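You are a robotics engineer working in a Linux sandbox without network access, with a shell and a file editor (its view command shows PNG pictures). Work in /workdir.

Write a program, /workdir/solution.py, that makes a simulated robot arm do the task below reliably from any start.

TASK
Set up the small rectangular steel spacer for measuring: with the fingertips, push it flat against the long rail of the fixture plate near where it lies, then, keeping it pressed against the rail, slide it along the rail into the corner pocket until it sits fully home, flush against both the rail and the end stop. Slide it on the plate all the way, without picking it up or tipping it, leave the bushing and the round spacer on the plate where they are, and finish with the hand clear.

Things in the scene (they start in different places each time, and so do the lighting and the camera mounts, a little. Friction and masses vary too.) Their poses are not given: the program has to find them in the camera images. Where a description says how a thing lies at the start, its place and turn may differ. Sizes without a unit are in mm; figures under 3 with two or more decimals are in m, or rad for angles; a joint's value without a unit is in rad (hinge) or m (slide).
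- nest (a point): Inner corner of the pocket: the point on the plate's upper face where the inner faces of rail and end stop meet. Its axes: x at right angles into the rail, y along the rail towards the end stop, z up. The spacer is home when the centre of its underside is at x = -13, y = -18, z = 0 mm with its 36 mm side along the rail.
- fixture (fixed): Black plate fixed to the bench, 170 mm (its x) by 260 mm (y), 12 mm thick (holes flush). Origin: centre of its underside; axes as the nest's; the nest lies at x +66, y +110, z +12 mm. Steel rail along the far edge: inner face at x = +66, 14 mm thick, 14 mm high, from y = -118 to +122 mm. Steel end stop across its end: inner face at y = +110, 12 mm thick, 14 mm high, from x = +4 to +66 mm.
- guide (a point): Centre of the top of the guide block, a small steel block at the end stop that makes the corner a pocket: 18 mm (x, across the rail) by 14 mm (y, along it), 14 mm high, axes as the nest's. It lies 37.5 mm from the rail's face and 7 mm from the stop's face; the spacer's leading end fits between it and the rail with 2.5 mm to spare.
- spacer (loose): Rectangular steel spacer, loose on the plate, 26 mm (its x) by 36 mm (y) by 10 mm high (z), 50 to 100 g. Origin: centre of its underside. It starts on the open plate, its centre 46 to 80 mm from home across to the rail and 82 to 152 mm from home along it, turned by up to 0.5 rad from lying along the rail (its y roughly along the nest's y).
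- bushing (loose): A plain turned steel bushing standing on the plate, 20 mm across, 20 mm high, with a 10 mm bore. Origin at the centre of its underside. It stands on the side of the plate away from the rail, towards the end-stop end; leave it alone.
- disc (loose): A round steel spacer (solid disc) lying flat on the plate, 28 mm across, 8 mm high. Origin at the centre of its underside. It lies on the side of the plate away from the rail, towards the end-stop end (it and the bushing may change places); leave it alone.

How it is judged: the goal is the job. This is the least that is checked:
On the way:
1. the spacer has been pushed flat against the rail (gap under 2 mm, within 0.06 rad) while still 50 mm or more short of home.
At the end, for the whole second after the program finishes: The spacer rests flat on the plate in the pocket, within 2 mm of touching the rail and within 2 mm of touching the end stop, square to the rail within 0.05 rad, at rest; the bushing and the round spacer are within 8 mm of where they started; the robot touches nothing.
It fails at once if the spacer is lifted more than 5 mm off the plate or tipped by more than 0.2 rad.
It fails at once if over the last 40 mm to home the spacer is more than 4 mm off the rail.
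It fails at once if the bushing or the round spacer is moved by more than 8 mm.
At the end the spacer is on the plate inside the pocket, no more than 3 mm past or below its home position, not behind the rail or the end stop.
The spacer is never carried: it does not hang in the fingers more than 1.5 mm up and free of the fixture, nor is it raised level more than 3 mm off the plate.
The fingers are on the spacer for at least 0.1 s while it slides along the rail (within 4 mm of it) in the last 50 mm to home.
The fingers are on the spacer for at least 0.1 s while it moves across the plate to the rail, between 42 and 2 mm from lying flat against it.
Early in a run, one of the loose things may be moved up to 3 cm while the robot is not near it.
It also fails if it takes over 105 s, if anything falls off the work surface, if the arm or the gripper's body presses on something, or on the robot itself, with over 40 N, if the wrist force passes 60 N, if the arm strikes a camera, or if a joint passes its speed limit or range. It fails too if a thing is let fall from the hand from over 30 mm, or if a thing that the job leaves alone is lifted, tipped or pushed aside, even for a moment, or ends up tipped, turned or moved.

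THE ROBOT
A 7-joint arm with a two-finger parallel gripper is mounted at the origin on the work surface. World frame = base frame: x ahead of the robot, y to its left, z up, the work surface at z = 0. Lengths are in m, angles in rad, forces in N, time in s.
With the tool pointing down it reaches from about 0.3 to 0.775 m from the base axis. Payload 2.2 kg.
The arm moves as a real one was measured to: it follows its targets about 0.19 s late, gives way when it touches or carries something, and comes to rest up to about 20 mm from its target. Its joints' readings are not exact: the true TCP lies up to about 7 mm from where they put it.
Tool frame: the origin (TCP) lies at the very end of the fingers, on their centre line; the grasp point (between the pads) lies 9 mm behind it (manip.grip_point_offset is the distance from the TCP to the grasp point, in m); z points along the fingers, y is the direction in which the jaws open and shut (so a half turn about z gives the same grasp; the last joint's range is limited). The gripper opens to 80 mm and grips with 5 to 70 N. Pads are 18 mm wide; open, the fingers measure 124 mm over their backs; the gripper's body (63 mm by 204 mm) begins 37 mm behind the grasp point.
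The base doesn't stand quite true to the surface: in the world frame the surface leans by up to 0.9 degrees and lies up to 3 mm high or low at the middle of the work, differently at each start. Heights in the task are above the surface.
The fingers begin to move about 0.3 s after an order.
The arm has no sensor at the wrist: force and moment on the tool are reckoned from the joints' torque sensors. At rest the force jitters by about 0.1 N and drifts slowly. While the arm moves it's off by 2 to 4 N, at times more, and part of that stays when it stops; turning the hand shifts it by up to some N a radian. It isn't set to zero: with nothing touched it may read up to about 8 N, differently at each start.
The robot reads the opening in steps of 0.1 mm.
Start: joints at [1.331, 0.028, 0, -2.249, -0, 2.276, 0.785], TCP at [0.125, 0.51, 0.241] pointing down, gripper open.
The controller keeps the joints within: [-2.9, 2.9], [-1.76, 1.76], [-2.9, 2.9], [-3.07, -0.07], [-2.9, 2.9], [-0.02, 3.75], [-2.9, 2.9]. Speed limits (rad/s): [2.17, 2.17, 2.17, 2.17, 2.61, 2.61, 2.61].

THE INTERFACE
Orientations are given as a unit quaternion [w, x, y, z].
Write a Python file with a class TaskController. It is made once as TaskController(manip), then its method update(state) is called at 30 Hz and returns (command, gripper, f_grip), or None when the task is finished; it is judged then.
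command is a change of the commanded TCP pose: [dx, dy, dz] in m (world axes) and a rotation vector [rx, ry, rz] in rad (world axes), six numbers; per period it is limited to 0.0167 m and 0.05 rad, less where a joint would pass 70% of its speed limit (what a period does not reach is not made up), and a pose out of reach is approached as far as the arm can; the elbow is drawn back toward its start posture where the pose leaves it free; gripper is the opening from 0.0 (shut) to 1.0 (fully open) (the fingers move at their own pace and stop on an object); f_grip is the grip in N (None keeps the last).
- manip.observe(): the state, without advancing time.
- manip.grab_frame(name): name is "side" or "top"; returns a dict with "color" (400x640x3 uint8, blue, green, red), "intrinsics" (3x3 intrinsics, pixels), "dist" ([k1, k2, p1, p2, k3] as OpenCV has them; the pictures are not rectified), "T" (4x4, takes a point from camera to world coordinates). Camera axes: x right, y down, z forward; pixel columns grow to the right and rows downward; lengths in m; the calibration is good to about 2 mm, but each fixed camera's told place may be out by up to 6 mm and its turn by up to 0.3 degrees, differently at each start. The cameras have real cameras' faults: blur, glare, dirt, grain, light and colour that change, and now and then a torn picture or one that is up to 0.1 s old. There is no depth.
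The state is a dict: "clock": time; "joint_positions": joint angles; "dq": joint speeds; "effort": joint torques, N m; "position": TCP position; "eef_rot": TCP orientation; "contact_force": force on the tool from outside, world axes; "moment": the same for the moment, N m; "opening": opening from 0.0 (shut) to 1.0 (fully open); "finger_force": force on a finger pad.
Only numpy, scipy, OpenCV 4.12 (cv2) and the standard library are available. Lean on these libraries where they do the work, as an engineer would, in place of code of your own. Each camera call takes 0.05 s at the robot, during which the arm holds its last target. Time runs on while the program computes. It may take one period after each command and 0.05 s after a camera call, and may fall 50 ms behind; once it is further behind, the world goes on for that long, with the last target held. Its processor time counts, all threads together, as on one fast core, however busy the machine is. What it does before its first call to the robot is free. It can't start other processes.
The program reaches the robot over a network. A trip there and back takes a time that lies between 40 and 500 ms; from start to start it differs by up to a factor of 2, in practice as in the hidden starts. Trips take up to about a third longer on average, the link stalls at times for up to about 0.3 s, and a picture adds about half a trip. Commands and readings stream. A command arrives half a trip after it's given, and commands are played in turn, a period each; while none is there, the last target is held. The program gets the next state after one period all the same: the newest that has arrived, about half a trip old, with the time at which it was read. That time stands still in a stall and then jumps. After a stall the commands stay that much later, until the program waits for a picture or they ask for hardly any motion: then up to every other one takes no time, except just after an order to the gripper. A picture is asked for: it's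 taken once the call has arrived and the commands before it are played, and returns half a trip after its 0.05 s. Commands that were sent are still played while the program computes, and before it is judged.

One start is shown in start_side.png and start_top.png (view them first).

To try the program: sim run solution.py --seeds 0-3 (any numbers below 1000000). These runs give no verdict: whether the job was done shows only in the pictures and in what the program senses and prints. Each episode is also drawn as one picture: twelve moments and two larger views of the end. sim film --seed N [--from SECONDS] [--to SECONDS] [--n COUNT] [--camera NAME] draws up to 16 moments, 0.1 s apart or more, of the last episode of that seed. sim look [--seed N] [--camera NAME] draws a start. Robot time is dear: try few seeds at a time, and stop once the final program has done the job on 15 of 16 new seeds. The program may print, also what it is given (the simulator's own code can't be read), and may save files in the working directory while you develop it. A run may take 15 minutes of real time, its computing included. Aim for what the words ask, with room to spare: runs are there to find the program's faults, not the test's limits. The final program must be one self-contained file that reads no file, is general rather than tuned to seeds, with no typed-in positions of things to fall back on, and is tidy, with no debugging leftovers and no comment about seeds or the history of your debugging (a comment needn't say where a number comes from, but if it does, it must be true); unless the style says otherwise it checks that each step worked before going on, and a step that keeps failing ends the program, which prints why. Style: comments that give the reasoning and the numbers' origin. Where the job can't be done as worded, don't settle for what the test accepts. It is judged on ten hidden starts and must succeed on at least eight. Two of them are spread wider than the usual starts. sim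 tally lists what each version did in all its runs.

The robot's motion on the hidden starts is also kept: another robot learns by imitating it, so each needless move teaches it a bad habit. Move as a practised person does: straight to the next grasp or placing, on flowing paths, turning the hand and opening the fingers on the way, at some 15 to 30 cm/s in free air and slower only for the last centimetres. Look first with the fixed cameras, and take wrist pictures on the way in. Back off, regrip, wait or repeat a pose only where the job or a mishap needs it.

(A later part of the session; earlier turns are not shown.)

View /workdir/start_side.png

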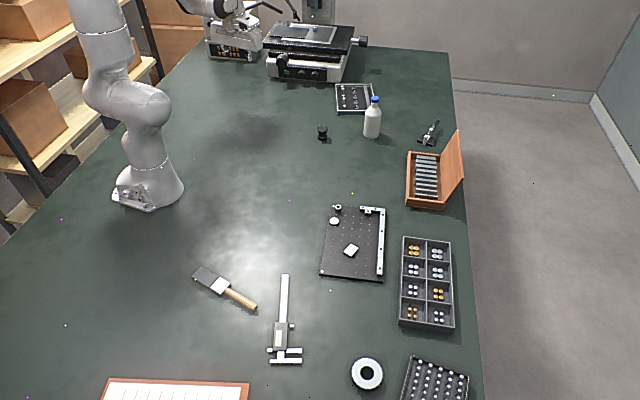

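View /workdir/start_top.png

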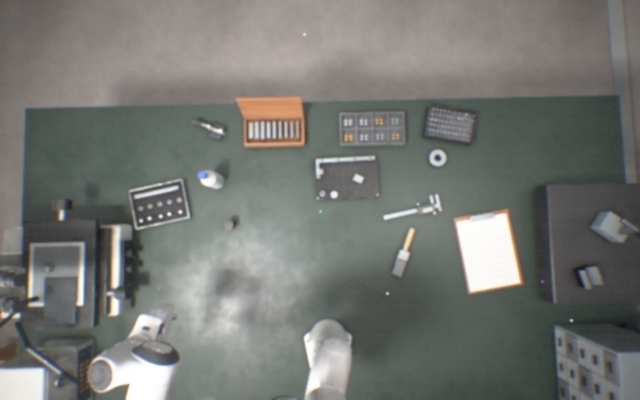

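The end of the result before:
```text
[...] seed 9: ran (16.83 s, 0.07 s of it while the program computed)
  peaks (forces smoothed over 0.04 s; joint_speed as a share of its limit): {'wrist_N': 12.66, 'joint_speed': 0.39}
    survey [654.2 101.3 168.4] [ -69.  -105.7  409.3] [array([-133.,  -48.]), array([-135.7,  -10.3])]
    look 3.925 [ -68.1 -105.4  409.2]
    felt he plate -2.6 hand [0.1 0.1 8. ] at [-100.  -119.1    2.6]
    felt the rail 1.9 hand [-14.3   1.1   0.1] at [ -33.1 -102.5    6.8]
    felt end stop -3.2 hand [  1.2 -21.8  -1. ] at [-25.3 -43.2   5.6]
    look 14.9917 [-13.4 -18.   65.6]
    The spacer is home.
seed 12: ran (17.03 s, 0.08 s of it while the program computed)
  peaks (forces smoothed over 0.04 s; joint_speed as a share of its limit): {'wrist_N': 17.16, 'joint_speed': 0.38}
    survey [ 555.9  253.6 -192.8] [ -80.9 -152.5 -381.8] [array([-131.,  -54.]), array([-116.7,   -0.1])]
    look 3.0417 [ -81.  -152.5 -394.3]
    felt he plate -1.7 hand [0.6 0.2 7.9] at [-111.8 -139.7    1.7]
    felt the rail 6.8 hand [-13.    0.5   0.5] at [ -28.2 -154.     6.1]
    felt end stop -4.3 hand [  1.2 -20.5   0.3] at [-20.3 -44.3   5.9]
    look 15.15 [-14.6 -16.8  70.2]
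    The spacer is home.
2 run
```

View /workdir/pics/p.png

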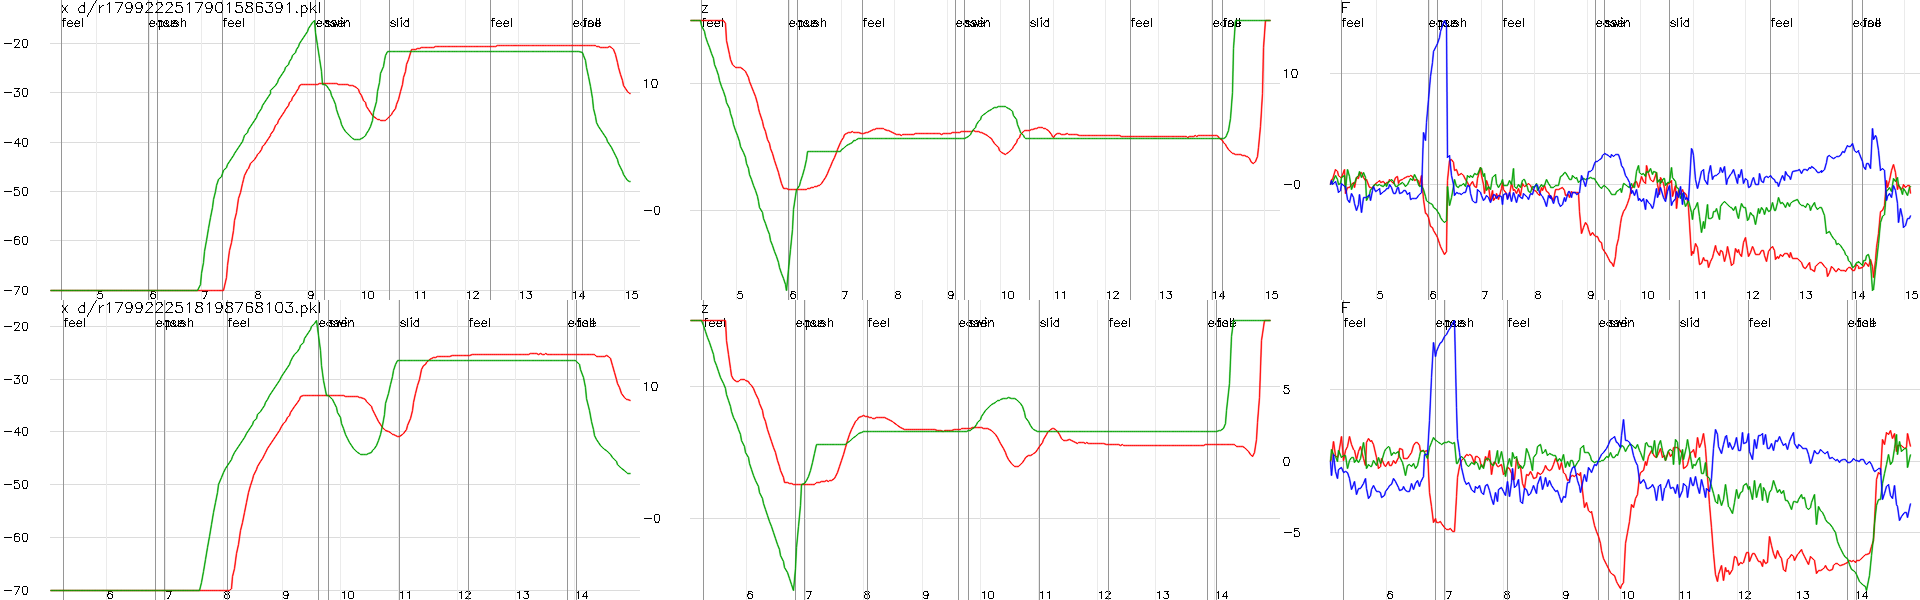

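```bash
cd /workdir; sed -n '/= the job/,$p' solution.py; awk 'length>110' solution.py; sim run dbg.py --seeds 100-115 > final.txt; grep -v -e drawn -e printed -e pkl final.txt | sed 's/(forces smoothed.*limit)//; s/array//g'
```

```text
# ==================================================================== the job
# Hand poses are (x, y, z, yaw) in the nest's frame, z from the plate's nominal top. At yaw 0 the
# fingertips face the rail and the jaws open along it.

JAW_GAP = 9 * MM           # see CORNER_YAW
RELEASE_GAP = 15 * MM      # frees the corner and still fits between rail and guide block
JAW_STROKE = 80 * MM
JAW_FORCE = 40             # N: keeps the gap under the side load of pushing
PAD_HALF = 9 * MM          # half a pad's width: the pushing faces lie this far ahead of the TCP
FINGER_THICKNESS = 15 * MM  # measured by touching the rail with the hand at several angles
FINGERTIPS = np.array([0, 0, 2 * PAD_HALF, JAW_GAP + 2 * FINGER_THICKNESS])  # outline of both

# Turned by this much, the fingertips straddle the spacer's free corner by 7 and 6 mm, and at home
# their outline stays some 7 mm from both the rail and the guide block.
CORNER_YAW = np.radians(50)
SIDE_TIP = rot2(CORNER_YAW) @ [PAD_HALF, JAW_GAP / 2]    # the edge that presses on the long face
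REAR_TIP = rot2(CORNER_YAW) @ [PAD_HALF, -JAW_GAP / 2]   # the edge that drives the rear face

DOUBT = 12 * MM            # allowance for the cameras' and the joint readings' errors together
OVERRUN = 35 * MM          # how far the target may lead the fingertips before a contact shows
SKIM = 4 * MM              # fingertip height: under the spacer's middle, with room for the bench's lean
LOOK_HEIGHT = 0.12         # the side camera sees the spacer under the hand from this height up
PRESS = np.array([5.0, 0, -1.0])  # N: into the rail, and a little down so the spacer cannot ride up
CONTACT = 4.0              # N of added resistance that means a hard stop; the spacer weighs under 1 N
SNAG = 20.0                # N sideways that no step needs; leaves room for the delay below the 60 N limit

FREE_SPEED, PUSH_SPEED = 0.25, 0.07   # m/s
FEEL_SPEED, LAND_SPEED = 0.018, 0.013  # m/s: about 0.5 s passes before a contact can be answered
TURN_SPEED = 1.1           # rad/s; the interface allows 1.5
MIN_MATCH = 0.55           # correlation below which the spacer counts as not seen (0.65 in bad glare)
ATTEMPTS = 3
LAST_START = 75            # s: a later attempt might not end within the 105 s allowed

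X, Y, Z = np.eye(4)[:3]
DIAGONAL = np.cos(CORNER_YAW) * X + np.sin(CORNER_YAW) * Y


def plan_landing(spacer, rounds):
    """Hand pose (x, y, yaw) behind the spacer's long face, with room for DOUBT where there is any.

    Square behind the middle of the face is best; it gives way to the round parts and the plate's edge.
    """
    corners = SPACER_HALF * [[-1, -1], [-1, 1]]
    options = []
    for share in (1, 0.75, 0.5):
        yaw = share * spacer[2]
        depth = PAD_HALF - (corners @ rot2(spacer[2] - yaw).T)[:, 0].min()
        for gap in DOUBT * np.array([1, 0.8, 0.6]):
            for aside in np.array([0, -3, 3, -6, 6, -9]) * MM:
                pose = np.append(spacer[:2] + rot2(yaw) @ [-depth - gap, aside], yaw)
                room = [box_distance(into_frame(pose, centre), FINGERTIPS) - radius
                        for centre, radius in rounds]
                room += [gap, pose[0] + PAD_HALF - (PLATE[0] - PLATE[2] / 2)]
                # The cost is in m squared; a turn counts as the gap it opens 15 mm along the face.
                cost = np.sum(np.maximum(DOUBT - np.array(room), 0) ** 2)
                options.append((cost + 0.3 * aside ** 2 + (15 * MM * (yaw - spacer[2])) ** 2, pose))
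    return min(options, key=lambda option: option[0])[1]


def plan_push(start, spacer):
    """Hand poses from the plate at `start` that leave the spacer parallel to the rail, DOUBT from it.

    The fingertips go straight ahead onto the long face, then turn about the spacer's centre while
    they push, which lets the face stay flat on them even in a tight turn.
    """
    lever = PAD_HALF + SPACER_HALF[0]  # from the TCP to the centre of a spacer that it pushes
    lead_in = into_frame(start[[0, 1, 3]], spacer[:2])[0] - lever + 3 * MM
    straight = from_frame(start[[0, 1, 3]], np.outer(lever + np.linspace(0, lead_in, 30), [1, 0]))

    share = np.linspace(0, 1, 71)[1:]
    yaws = start[3] * (1 + np.cos(np.pi * share)) / 2
    # The pads' friction easily holds a course 0.3 rad off the face's normal. That is used to go
    # squarely across, or to bear away from the pocket so as to meet the rail well short of it.
    course = -0.2 if spacer[1] > HOME[1] - 70 * MM else 0.0
    courses = np.clip(course, yaws - 0.3, yaws + 0.3)
    arc = np.cumsum(np.column_stack([np.cos(courses), np.sin(courses)]), axis=0)
    arc *= max(HOME[0] - DOUBT - straight[-1, 0], 5 * MM) / arc[-1, 0]

    yaws = np.append(np.full(len(straight), start[3]), yaws)
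    tcp = np.vstack([straight, straight[-1] + arc]) - lever * np.column_stack([np.cos(yaws), np.sin(yaws)])
    # The arm rides about 2 mm high at PUSH_SPEED, so the last of SKIM is added only as it slows.
    heights = start[2] + np.interp(np.arange(100), [0, 8, 70, 99], [0, SKIM - MM, SKIM - MM, SKIM])
    return np.column_stack([tcp, heights, yaws])


def at_rail(spacer):
    """Whether a picture shows the spacer on the rail; beside it the fit errs by 2 mm and 0.08 rad."""
    return abs(spacer[0] - HOME[0]) < 5 * MM and abs(spacer[2]) < 0.25


def at_home(spacer):
    """Touch makes the spacer flush. This rules out a false stop, as on the guide, 14 mm short."""
    return at_rail(spacer) and abs(spacer[1] - HOME[1]) < 6 * MM


class TaskController:
    """The job is written as a generator that yields once per control period."""

    def __init__(self, manip):
        self.manip = manip
        self.state = manip.observe()
        self.arm = Arm(self.state)
        self.readings = deque(maxlen=60)  # (clock, TCP, force), the latter two in the nest's frame
        self.nest = None                  # world pose of the nest, from both cameras
        self.side_nest = None             # the same as the side camera alone sees it
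        self.rounds = []
        self.hand = None                  # wanted hand pose
        self.force = np.zeros(3)          # wanted force from the fingertips, in the nest's axes
        self.jaw_gap = JAW_GAP
        self.unloaded = None              # force reading just before the fingertips landed
        self.plate_z = None               # height of the plate in the arm's readings, once felt
        self.rail_x = None                # face of the rail in the arm's readings, once felt
        self.job = self.run()

    def update(self, state):
        self.state = state
        if self.nest is not None:
            self.record()
        try:
            next(self.job)
        except StopIteration:
            return None
        except StepFailed as failure:
            print(f"Giving up: {failure}.")
            return None
        position = np.append(from_frame(self.nest, self.hand[:2]), PLATE_TOP + self.hand[2])
        force = np.append(rot2(self.nest[2]) @ self.force[:2], self.force[2])
        command = self.arm.command(position, self.nest[2] + self.hand[3], force)
        return command, self.jaw_gap / JAW_STROKE, JAW_FORCE

    # ---- sensing

    def record(self):
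        if self.readings and self.state["clock"] <= self.readings[-1][0]:
            return  # the link has stalled
        position, force = self.state["position"], self.state["contact_force"]
        self.readings.append((self.state["clock"],
                              np.append(into_frame(self.nest, position[:2]), position[2] - PLATE_TOP),
                              np.append(force[:2] @ rot2(self.nest[2]), force[2])))

    @property
    def tip(self):
        return self.readings[-1][1]

    def recent(self, seconds):
        """TCP velocity and median force over the newest readings."""
        clock, tip, force = (np.array(column) for column in zip(*self.readings))
        first = max(np.searchsorted(clock, clock[-1] - seconds) - 1, 0)
        velocity = (tip[-1] - tip[first]) / max(clock[-1] - clock[first], PERIOD)
        return velocity, np.median(force[first:], axis=0)

    def survey(self):
        """Finds the fixture and the parts with both cameras; returns the spacer's pose."""
        for _ in range(ATTEMPTS):
            top, side = (View(self.manip.grab_frame(name)) for name in ("top", "side"))
            top_nest = top.find_nest()
            side_nest = side.find_nest(near=top_nest)
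            score, spacer = top.find_spacer(top_nest, PLATE[:2], WHOLE_PLATE)
            # The errors of the cameras' mounts can put their estimates some 25 mm apart.
            agreed = np.all(np.abs(top_nest - side_nest) < [0.03, 0.03, 0.05])
            if agreed and score > MIN_MATCH:
                # The side camera looks at a slant, so errors of height add to its error in y.
                self.nest = top_nest + [0.5, 0.35, 0.4] * (side_nest - top_nest)
                self.side_nest = side_nest
                self.rounds = top.find_rounds(top_nest, spacer)
                return spacer
        raise StepFailed("the cameras do not agree on a fixture with a spacer on it")

    def look_at_spacer(self, expected, radius):
        """The spacer's pose from the side camera, which sees under the raised hand; None if not seen."""
        for _ in range(ATTEMPTS):
            view = View(self.manip.grab_frame("side"))
            score, spacer = view.find_spacer(self.side_nest, expected, radius, self.rounds)
            if score > MIN_MATCH:
                return spacer
        return None

    # ---- motion

    def sweep(self, points, speed, start_speed=0.0, end_speed=0.0):
        """Follows the Bezier curve from the present pose with the further control points `points`."""
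        curve = BPoly(np.array([self.hand, *points])[:, None], [0, 1])(np.linspace(0, 1, 100))
        return self.follow(curve, speed, start_speed, end_speed)

    def follow(self, curve, speed, start_speed=0.0, end_speed=0.0):
        """Moves along a row of hand poses, speeding up and slowing down evenly."""
        steps = np.diff(curve, axis=0)
        # Turning is counted as distance, so that it too keeps to its speed.
        lengths = np.maximum(np.linalg.norm(steps[:, :3], axis=1), np.abs(steps[:, 3]) * speed / TURN_SPEED)
        way = np.append(0, np.cumsum(lengths))
        acceleration = speed / 0.35  # full speed is reached in 0.35 s
        done = 0.0
        while done < way[-1]:
            rising = np.sqrt(start_speed ** 2 + 2 * acceleration * done) + acceleration * PERIOD / 2
            falling = np.sqrt(end_speed ** 2 + 2 * acceleration * (way[-1] - done))
            done += min(speed, rising, falling) * PERIOD
            self.hand = np.array([np.interp(done, way, column) for column in curve.T])
            yield

    def guarded(self, motion):
        """Runs a motion on the plate, and stops it if the fingertips catch on something fixed."""
        for _ in motion:
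            if np.linalg.norm((self.recent(0.05)[1] - self.unloaded)[:2]) > SNAG:
                raise StepFailed("the fingertips caught on something")
            yield

    def feel(self, axis, speed, expected, what):
        """Creeps along `axis` to a hard stop near the coordinate `expected`; returns the TCP there.

        The force reading wanders by a few N while the arm moves, so the arm must also have stopped.
        """
        direction, baseline = axis[:3], self.recent(0.4)[1]
        while self.hand @ axis < expected + DOUBT + OVERRUN:
            velocity, force = self.recent(0.1)
            if (baseline - force) @ direction > CONTACT and velocity @ direction < speed / 3:
                if abs(self.tip @ direction - expected) > DOUBT + 5 * MM:
                    break
                return self.tip
            self.hand = self.hand + axis * speed * PERIOD
            yield
        raise StepFailed(f"{what} was not felt where the cameras put it")

    def ease_off(self, position):
        """Takes the wound-up spring out of the arm by drawing the target back to `position`."""
        start, end, force = self.hand, np.append(position, self.hand[3]), self.force
        for share in np.linspace(0, 1, 6)[1:]:
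            self.hand = start + share * (end - start)
            self.force = force * (1 - share)
            yield

    # ---- steps

    def approach(self, spacer):
        """From the start pose to above the landing place, turning the hand and setting the jaws."""
        x_axis = Rotation.from_quat(self.state["eef_rot"], scalar_first=True).apply([1, 0, 0])
        self.hand = np.append(self.tip, np.arctan2(x_axis[1], x_axis[0]) - self.nest[2])
        above = np.insert(plan_landing(spacer, self.rounds), 2, LOOK_HEIGHT)
        bend = 0.2 * self.hand + 0.8 * above + 0.06 * Z  # stays high over what stands on the bench
        yield from self.sweep([bend, above], FREE_SPEED)

    def land(self, pose):
        """Comes down at (x, y, yaw) and feels for the plate."""
        self.jaw_gap = JAW_GAP
        low = np.insert(pose, 2, DOUBT + 3 * MM)  # braking, the arm overshoots by some 3 mm
        yield from self.sweep([low + 0.07 * Z, low + 0.04 * Z, low], 0.7 * FREE_SPEED, end_speed=LAND_SPEED)
        self.unloaded = self.recent(0.4)[1]
        contact = yield from self.feel(-Z, LAND_SPEED, 0, "the plate")
        self.plate_z = contact[2]
        yield from self.ease_off([*self.hand[:2], self.plate_z])

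    def push_to_rail(self, spacer):
        """Pushes the spacer across until the rail stops it; returns its y there."""
        aside = into_frame(self.hand[[0, 1, 3]], spacer[:2])[1]
        yield from self.guarded(self.follow(plan_push(self.hand, spacer), PUSH_SPEED, end_speed=FEEL_SPEED))
        stop_x = -SPACER[2] - PAD_HALF
        # Without the spacer in between, the fingertips would stop 26 mm further on and fail the check.
        contact = yield from self.feel(X, FEEL_SPEED, stop_x, "the spacer's stop against the rail")
        self.rail_x = contact[0] - stop_x
        yield from self.ease_off([contact[0], *self.hand[1:3]])
        return contact[1] + aside

    def corner_pose(self, spacer_y):
        """Hand pose with both fingertips on the free corner of a spacer that lies against the rail."""
        return np.array([self.rail_x - SPACER[2] - SIDE_TIP[0], spacer_y - SPACER_HALF[1] - REAR_TIP[1],
                         self.plate_z + SKIM, CORNER_YAW])

    def swing_to_corner(self, spacer_y):
        """From the long face round to the free corner, turning the hand on the way.

        It comes in along the corner's diagonal. If spacer_y is too far out for the corner to enter
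        between the fingertips, it meets the face of one, which also bears towards rail and stop.
        """
        corner = self.corner_pose(spacer_y)
        lift = 3 * MM * Z  # the arm dips by 2 to 3 mm in this turn
        clear = self.hand - 14 * MM * X - 8 * MM * Y + lift
        wide = corner - 24 * MM * X - 14 * MM * Y + lift
        path = [clear, wide, corner - 20 * MM * DIAGONAL + lift, corner - 10 * MM * DIAGONAL, corner]
        yield from self.guarded(self.sweep(path, PUSH_SPEED, end_speed=PUSH_SPEED / 2))

    def slide_home(self):
        """From the corner pose, presses the spacer to the rail and slides it on to the end stop."""
        start_y, home = self.hand[1], self.corner_pose(HOME[1])
        for _ in self.guarded(self.sweep([home - DOUBT * Y], PUSH_SPEED, PUSH_SPEED / 2, FEEL_SPEED)):
            # Building up the force over some way lets the fingertips reach the spacer first.
            self.force = PRESS * np.clip((self.hand[1] - start_y) / (15 * MM), 0, 1)
            yield
        self.force = PRESS
        contact = yield from self.feel(Y, FEEL_SPEED, home[1], "the end stop")
        # Simply backing away would drag the spacer askew. Opening jaws move the side fingertip towards
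        # the stop and the rear one towards the rail, so any drag is homewards. The target stays a
        # little ahead so that the push on the rear face is the last to go.
        self.jaw_gap = RELEASE_GAP
        yield from self.ease_off([self.hand[0], contact[1] + 5 * MM, self.hand[2]])

    def withdraw(self):
        """Backs away from the spacer before rising, since rising in touch with it would tip it."""
        back = self.hand - 25 * MM * np.append(rot2(self.hand[3])[:, 0], [0, 0])
        # It ends above the pocket's mouth, where it hides none of the spacer's way from the side camera.
        top = np.array([*(HOME - 35 * MM), LOOK_HEIGHT, back[3]])
        yield from self.sweep([back, back + 0.01 * Z, back + 0.07 * Z, top], 0.8 * FREE_SPEED)

    def attempt(self, spacer):
        if self.rail_x is not None and at_rail(spacer):  # only the slide is left to do
            yield from self.land((self.corner_pose(spacer[1]) - 2 * DOUBT * DIAGONAL)[[0, 1, 3]])
            yield from self.sweep([self.hand + SKIM * Z, self.corner_pose(spacer[1])],
                                  PUSH_SPEED / 2, end_speed=PUSH_SPEED / 2)
        else:
            yield from self.land(plan_landing(spacer, self.rounds))
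            spacer_y = yield from self.push_to_rail(spacer)
            yield from self.swing_to_corner(spacer_y)
        yield from self.slide_home()

    def run(self):
        spacer = self.survey()
        self.record()
        yield from self.approach(spacer)
        # The spacer may have been moved meanwhile. If not, the top camera's estimate is the better one.
        seen = self.look_at_spacer(spacer[:2], NEARBY)
        if seen is not None and np.any(np.abs(seen - spacer) > [4 * MM, 5 * MM, 0.15]):
            spacer = seen

        for _ in range(ATTEMPTS):
            trouble = None
            try:
                yield from self.attempt(spacer)
            except StepFailed as failure:
                trouble = str(failure)
                yield from self.ease_off(self.tip)
            yield from self.withdraw()
            if trouble is None:
                seen = self.look_at_spacer(HOME, NEARBY)
                if seen is not None and at_home(seen):
                    print("The spacer is home.")
                    return
                trouble = "the picture does not show the spacer in the pocket"
            print(f"Not done: {trouble}.")
            spacer = self.look_at_spacer(PLATE[:2], WHOLE_PLATE)
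            if spacer is None:
                raise StepFailed("the spacer cannot be seen on the plate")
            if self.state["clock"] > LAST_START:
                break
        raise StepFailed(trouble)
seed 100: ran (17.76 s, 0.1 s of it while the program computed)
  peaks : {'wrist_N': 14.72, 'joint_speed': 0.38}
    survey [ 634.4  100.1 -270.9] [ -59.2 -128.3  423.3] [([-123.,  -10.]), ([-123.1,  -48.9])]
    look 3.9083 [ -60.4 -126.1  400.8]
    felt he plate -2.6 hand [0.4 0.1 8.9] at [ -89.8 -142.1    2.6]
    felt the rail 3.7 hand [-15.5   0.2   0.4] at [ -31.3 -125.9    7. ]
    felt end stop 1.7 hand [  3.5 -19.3  -0.1] at [-21.1 -38.3   6.5]
    look 15.725 [-14.4 -18.  -23.3]
    The spacer is home.
seed 101: ran (18.19 s, 0.1 s of it while the program computed)
  peaks : {'wrist_N': 19.48, 'joint_speed': 0.37}
    survey [ 528.2   82.7 -158.3] [ -59.9 -142.9  187.5] [([-131.,  -52.]), ([-128.7,   -8.7])]
    look 3.8917 [ -59.9 -141.5  195.9]
    felt he plate 0.9 hand [ 1.2 -0.   9.6] at [ -92.1 -149.2   -0.9]
    felt the rail 2.3 hand [-14.5   0.8   0. ] at [ -32.7 -141.5    3.1]
    felt end stop 1.4 hand [  0.9 -19.6  -0.4] at [-25.1 -38.6   2.7]
    look 16.1917 [-14.3 -17.1  -2.2]
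    The spacer is home.
seed 102: ran (17.12 s, 0.09 s of it while the program computed)
  peaks : {'wrist_N': 18.16, 'joint_speed': 0.38}
    survey [532.7 215.4 237. ] [ -77.9 -123.5 -131.6] [([-131.,  -12.]), ([-123.2,  -53.3])]
    look 3.2083 [ -77.1 -123.8 -130.9]
    felt he plate -1.3 hand [ 0.9 -0.2  8.9] at [-110.7 -119.3    1.3]
    felt the rail 0.2 hand [-13.6   0.3   0.7] at [ -34.8 -123.6    6. ]
    felt end stop 3.5 hand [  1.1 -25.3  -0.5] at [-27.  -36.5   4.8]
    look 15.2833 [-13.6 -20.3  30.5]
    The spacer is home.
seed 103: ran (17.98 s, 0.1 s of it while the program computed)
  peaks : {'wrist_N': 18.01, 'joint_speed': 0.38}
    survey [ 605.   157.1 -190. ] [ -88.3 -159.   207.1] [([-123.,  -10.]), ([-119.1,  -53.1])]
    look 3.5833 [ -89.6 -160.1  175.3]
    felt he plate 0.3 hand [0.9 0.1 8.5] at [-120.6 -165.9   -0.3]
    felt the rail 9.5 hand [-13.9   0.3   0.5] at [ -25.5 -158.1    4.2]
    felt end stop -9.1 hand [  1.1 -19.9   0.8] at [-17.7 -49.1   4.5]
    look 16.05 [-15.3 -17.  -41.9]
    The spacer is home.
seed 104: ran (18.92 s, 0.08 s of it while the program computed)
  peaks : {'wrist_N': 13.78, 'joint_speed': 0.39}
    survey [ 656.3   66.2 -120.5] [ -62.3 -137.1 -119. ] [([-123.,   -6.]), ([-119.5,  -48.4])]
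    look 4.1833 [ -63.7 -137.7 -132. ]
    felt he plate -2.1 hand [ 0.3 -0.   9.2] at [ -95.8 -133.1    2.1]
    felt the rail 9.3 hand [-18.3   0.4   0.5] at [ -25.7 -137.1    6.6]
    felt end stop -0.8 hand [  1.3 -24.2   0.5] at [-17.7 -40.8   6.6]
    look 16.8833 [-14.4 -18.2 -25.7]
    The spacer is home.
seed 105: ran (17.97 s, 0.1 s of it while the program computed)
  peaks : {'wrist_N': 14.57, 'joint_speed': 0.39}
    survey [ 698.9   92.1 -221.5] [ -87.3 -133.9  179.8] [([-129.,  -52.]), ([-122. ,   -7.1])]
    look 3.9917 [ -87.9 -133.2  189.4]
    felt he plate -6.1 hand [ 0.3 -0.1  8.4] at [-120.5 -140.1    6.1]
    felt the rail 0.9 hand [-17.7   0.2   0.2] at [ -34.1 -133.2   10.2]
    felt end stop -6.2 hand [  0.9 -26.   -0.7] at [-26.6 -46.2   9.3]
    look 15.8167 [-14.1 -17.6   5.5]
    The spacer is home.
seed 106: ran (19.34 s, 0.09 s of it while the program computed)
  peaks : {'wrist_N': 13.82, 'joint_speed': 0.4}
    survey [701.7  74.4 -19.7] [ -60.7 -159.9 -316.6] [([-129.,  -12.]), ([-116.3,  -54.4])]
    look 4.3333 [ -58.9 -160.8 -333.4]
    felt he plate -3.6 hand [-0.1 -0.   9. ] at [ -93.1 -149.3    3.6]
    felt the rail 2.0 hand [-17.2  -0.3   0.5] at [ -33.  -161.1    8.1]
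    felt end stop 3.1 hand [  1.7 -27.5   0.4] at [-24.6 -36.9   8. ]
    look 17.2917 [-13.3 -18.8  34.4]
    The spacer is home.
seed 107: ran (18.02 s, 0.08 s of it while the program computed)
  peaks : {'wrist_N': 16.36, 'joint_speed': 0.39}
    survey [ 597.9  113.  -128.8] [ -77.1 -138.2 -264.1] [([-127.,  -54.]), ([-121.2,   -7.1])]
    look 3.6833 [ -76.9 -138.  -257. ]
    felt he plate -2.7 hand [ 0.5 -0.1  8.1] at [-109.4 -129.5    2.7]
    felt the rail 3.5 hand [-15.7   0.6   0.9] at [ -31.5 -138.4    7.6]
    felt end stop -0.4 hand [  3.  -25.   -0.4] at [-21.9 -40.4   6.3]
    look 16.1167 [-14.4 -18.   33.2]
    The spacer is home.
seed 108: ran (18.02 s, 0.08 s of it while the program computed)
  peaks : {'wrist_N': 12.56, 'joint_speed': 0.39}
    survey [690.7  27.2 -89.4] [ -85.4 -164.7  362.9] [([-127.,  -54.]), ([-126. ,   -4.4])]
    look 4.2417 [ -86.3 -167.8  398. ]
    felt he plate -5.4 hand [-0.   0.1  7.3] at [-117.2 -176.6    5.4]
    felt the rail -0.0 hand [-13.2   1.2   0.2] at [ -35.  -161.8    9.5]
    felt end stop -3.3 hand [  1.3 -24.3   0.5] at [-27.  -43.3   9.9]
    look 16.0833 [-14.  -17.7  15.9]
    The spacer is home.
seed 109: ran (18.93 s, 0.09 s of it while the program computed)
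  peaks : {'wrist_N': 15.21, 'joint_speed': 0.39}
    survey [ 673.    51.5 -286.4] [ -91.1 -157.4   70. ] [([-133.,   -8.]), ([-123.9,  -50.2])]
    look 4.1667 [ -91.  -157.1   63.5]
    felt he plate -6.7 hand [ 0.3 -0.1  9.5] at [-124.7 -159.8    6.7]
    felt the rail 4.0 hand [-20.6   0.1   0.5] at [ -31.  -157.    11.2]
    felt end stop -2.9 hand [  1.9 -23.3  -2. ] at [-22.4 -42.9   8.7]
    look 16.825 [-14.2 -17.8 -10.1]
    The spacer is home.
seed 110: ran (17.15 s, 0.09 s of it while the program computed)
  peaks : {'wrist_N': 12.53, 'joint_speed': 0.39}
    survey [591.  266.6 251. ] [ -87.  -148.6  127.7] [([-131.,   -6.]), ([-119.8,  -47.4])]
    look 3.3167 [ -86.9 -149.3  150.4]
    felt he plate -3.6 hand [ 0.4 -0.1  6.8] at [-120.3 -153.     3.6]
    felt the rail 7.0 hand [-14.6   0.4   0.6] at [ -28.  -147.8    8.2]
    felt end stop -0.1 hand [  1.4 -19.9  -0.4] at [-19.9 -40.1   7.2]
    look 15.4167 [-14.2 -20.2  56.2]
    The spacer is home.
seed 111: ran (18.41 s, 0.09 s of it while the program computed)
  peaks : {'wrist_N': 16.36, 'joint_speed': 0.39}
    survey [574.3 126.4  93.6] [ -67.4 -161.6  500.4] [([-129.,  -10.]), ([-132.8,  -52.3])]
    look 4.025 [ -67.2 -161.6  461.9]
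    felt he plate -5.7 hand [ 0.4 -0.1  8.9] at [ -96.8 -178.     5.7]
    felt the rail 1.5 hand [-14.7   0.8   0.5] at [ -33.5 -157.2   10.2]
    felt end stop 3.9 hand [  1.  -23.7  -0.9] at [-25.9 -36.1   8.8]
    look 16.4083 [-13.5 -18.3 -21.3]
    The spacer is home.
seed 112: ran (18.43 s, 0.07 s of it while the program computed)
  peaks : {'wrist_N': 13.66, 'joint_speed': 0.39}
    survey [ 712.6   98.9 -291. ] [ -90.7 -135.1 -229.3] [([-117.,  -48.]), ([-128. ,   -3.5])]
    look 3.9167 [ -89.1 -135.7 -195.4]
    felt he plate -1.1 hand [ 0.  -0.1  8.2] at [-123.8 -127.5    1.1]
    felt the rail 2.5 hand [-16.7   0.6   0.4] at [ -32.5 -135.2    5.5]
    felt end stop -2.7 hand [  1.1 -21.9  -0.5] at [-24.7 -42.7   4.7]
    look 16.2833 [-15.  -17.7  42.3]
    The spacer is home.
seed 113: ran (17.24 s, 0.07 s of it while the program computed)
  peaks : {'wrist_N': 14.04, 'joint_speed': 0.39}
    survey [ 649.9   44.9 -220.6] [ -79.7 -114.9   84.5] [([-131.,  -10.]), ([-119.6,  -56.3])]
    look 3.925 [ -79.3 -114.8   51.7]
    felt he plate -5.2 hand [ 0.4 -0.1  8.4] at [-113.1 -117.9    5.2]
    felt the rail 1.9 hand [-15.5   0.3   0.4] at [ -33.1 -114.4    9.5]
    felt end stop -2.0 hand [  1.  -21.8   0.4] at [-25.5 -42.    9.6]
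    look 15.325 [-14.8 -17.1   2.9]
    The spacer is home.
seed 114: ran (17.36 s, 0.1 s of it while the program computed)
  peaks : {'wrist_N': 18.17, 'joint_speed': 0.38}
    survey [515.2  78.4 124.2] [ -72.3 -124.6   -0. ] [([-123.,  -54.]), ([-116.5,  -12.3])]
    look 3.6833 [ -73.1 -124.6   21.4]
    felt he plate -0.8 hand [ 1.  -0.3  8.3] at [-105.3 -124.9    0.8]
    felt the rail 4.5 hand [-15.3   0.    0.5] at [ -30.5 -124.6    5.3]
    felt end stop -1.3 hand [  1.  -20.5  -1.3] at [-22.8 -41.3   3.5]
    look 15.55 [-14.  -17.9  -3.4]
    The spacer is home.
seed 115: ran (18.74 s, 0.08 s of it while the program computed)
  peaks : {'wrist_N': 14.02, 'joint_speed': 0.38}
    survey [597.   83.1 195.8] [ -93.3 -161.8  -85. ] [([-129.,   -6.]), ([-125.4,  -53.9])]
    look 4.05 [ -92.2 -161.   -85.5]
    felt he plate -2.7 hand [ 0.3 -0.1  8. ] at [-126.8 -159.     2.7]
    felt the rail 1.8 hand [-16.2   0.9   0.4] at [ -33.2 -161.2    7.1]
    felt end stop 1.2 hand [  1.6 -23.4  -1.5] at [-25.  -38.8   5.2]
    look 16.825 [-13.6 -18.5   3.6]
    The spacer is home.
16 run
```

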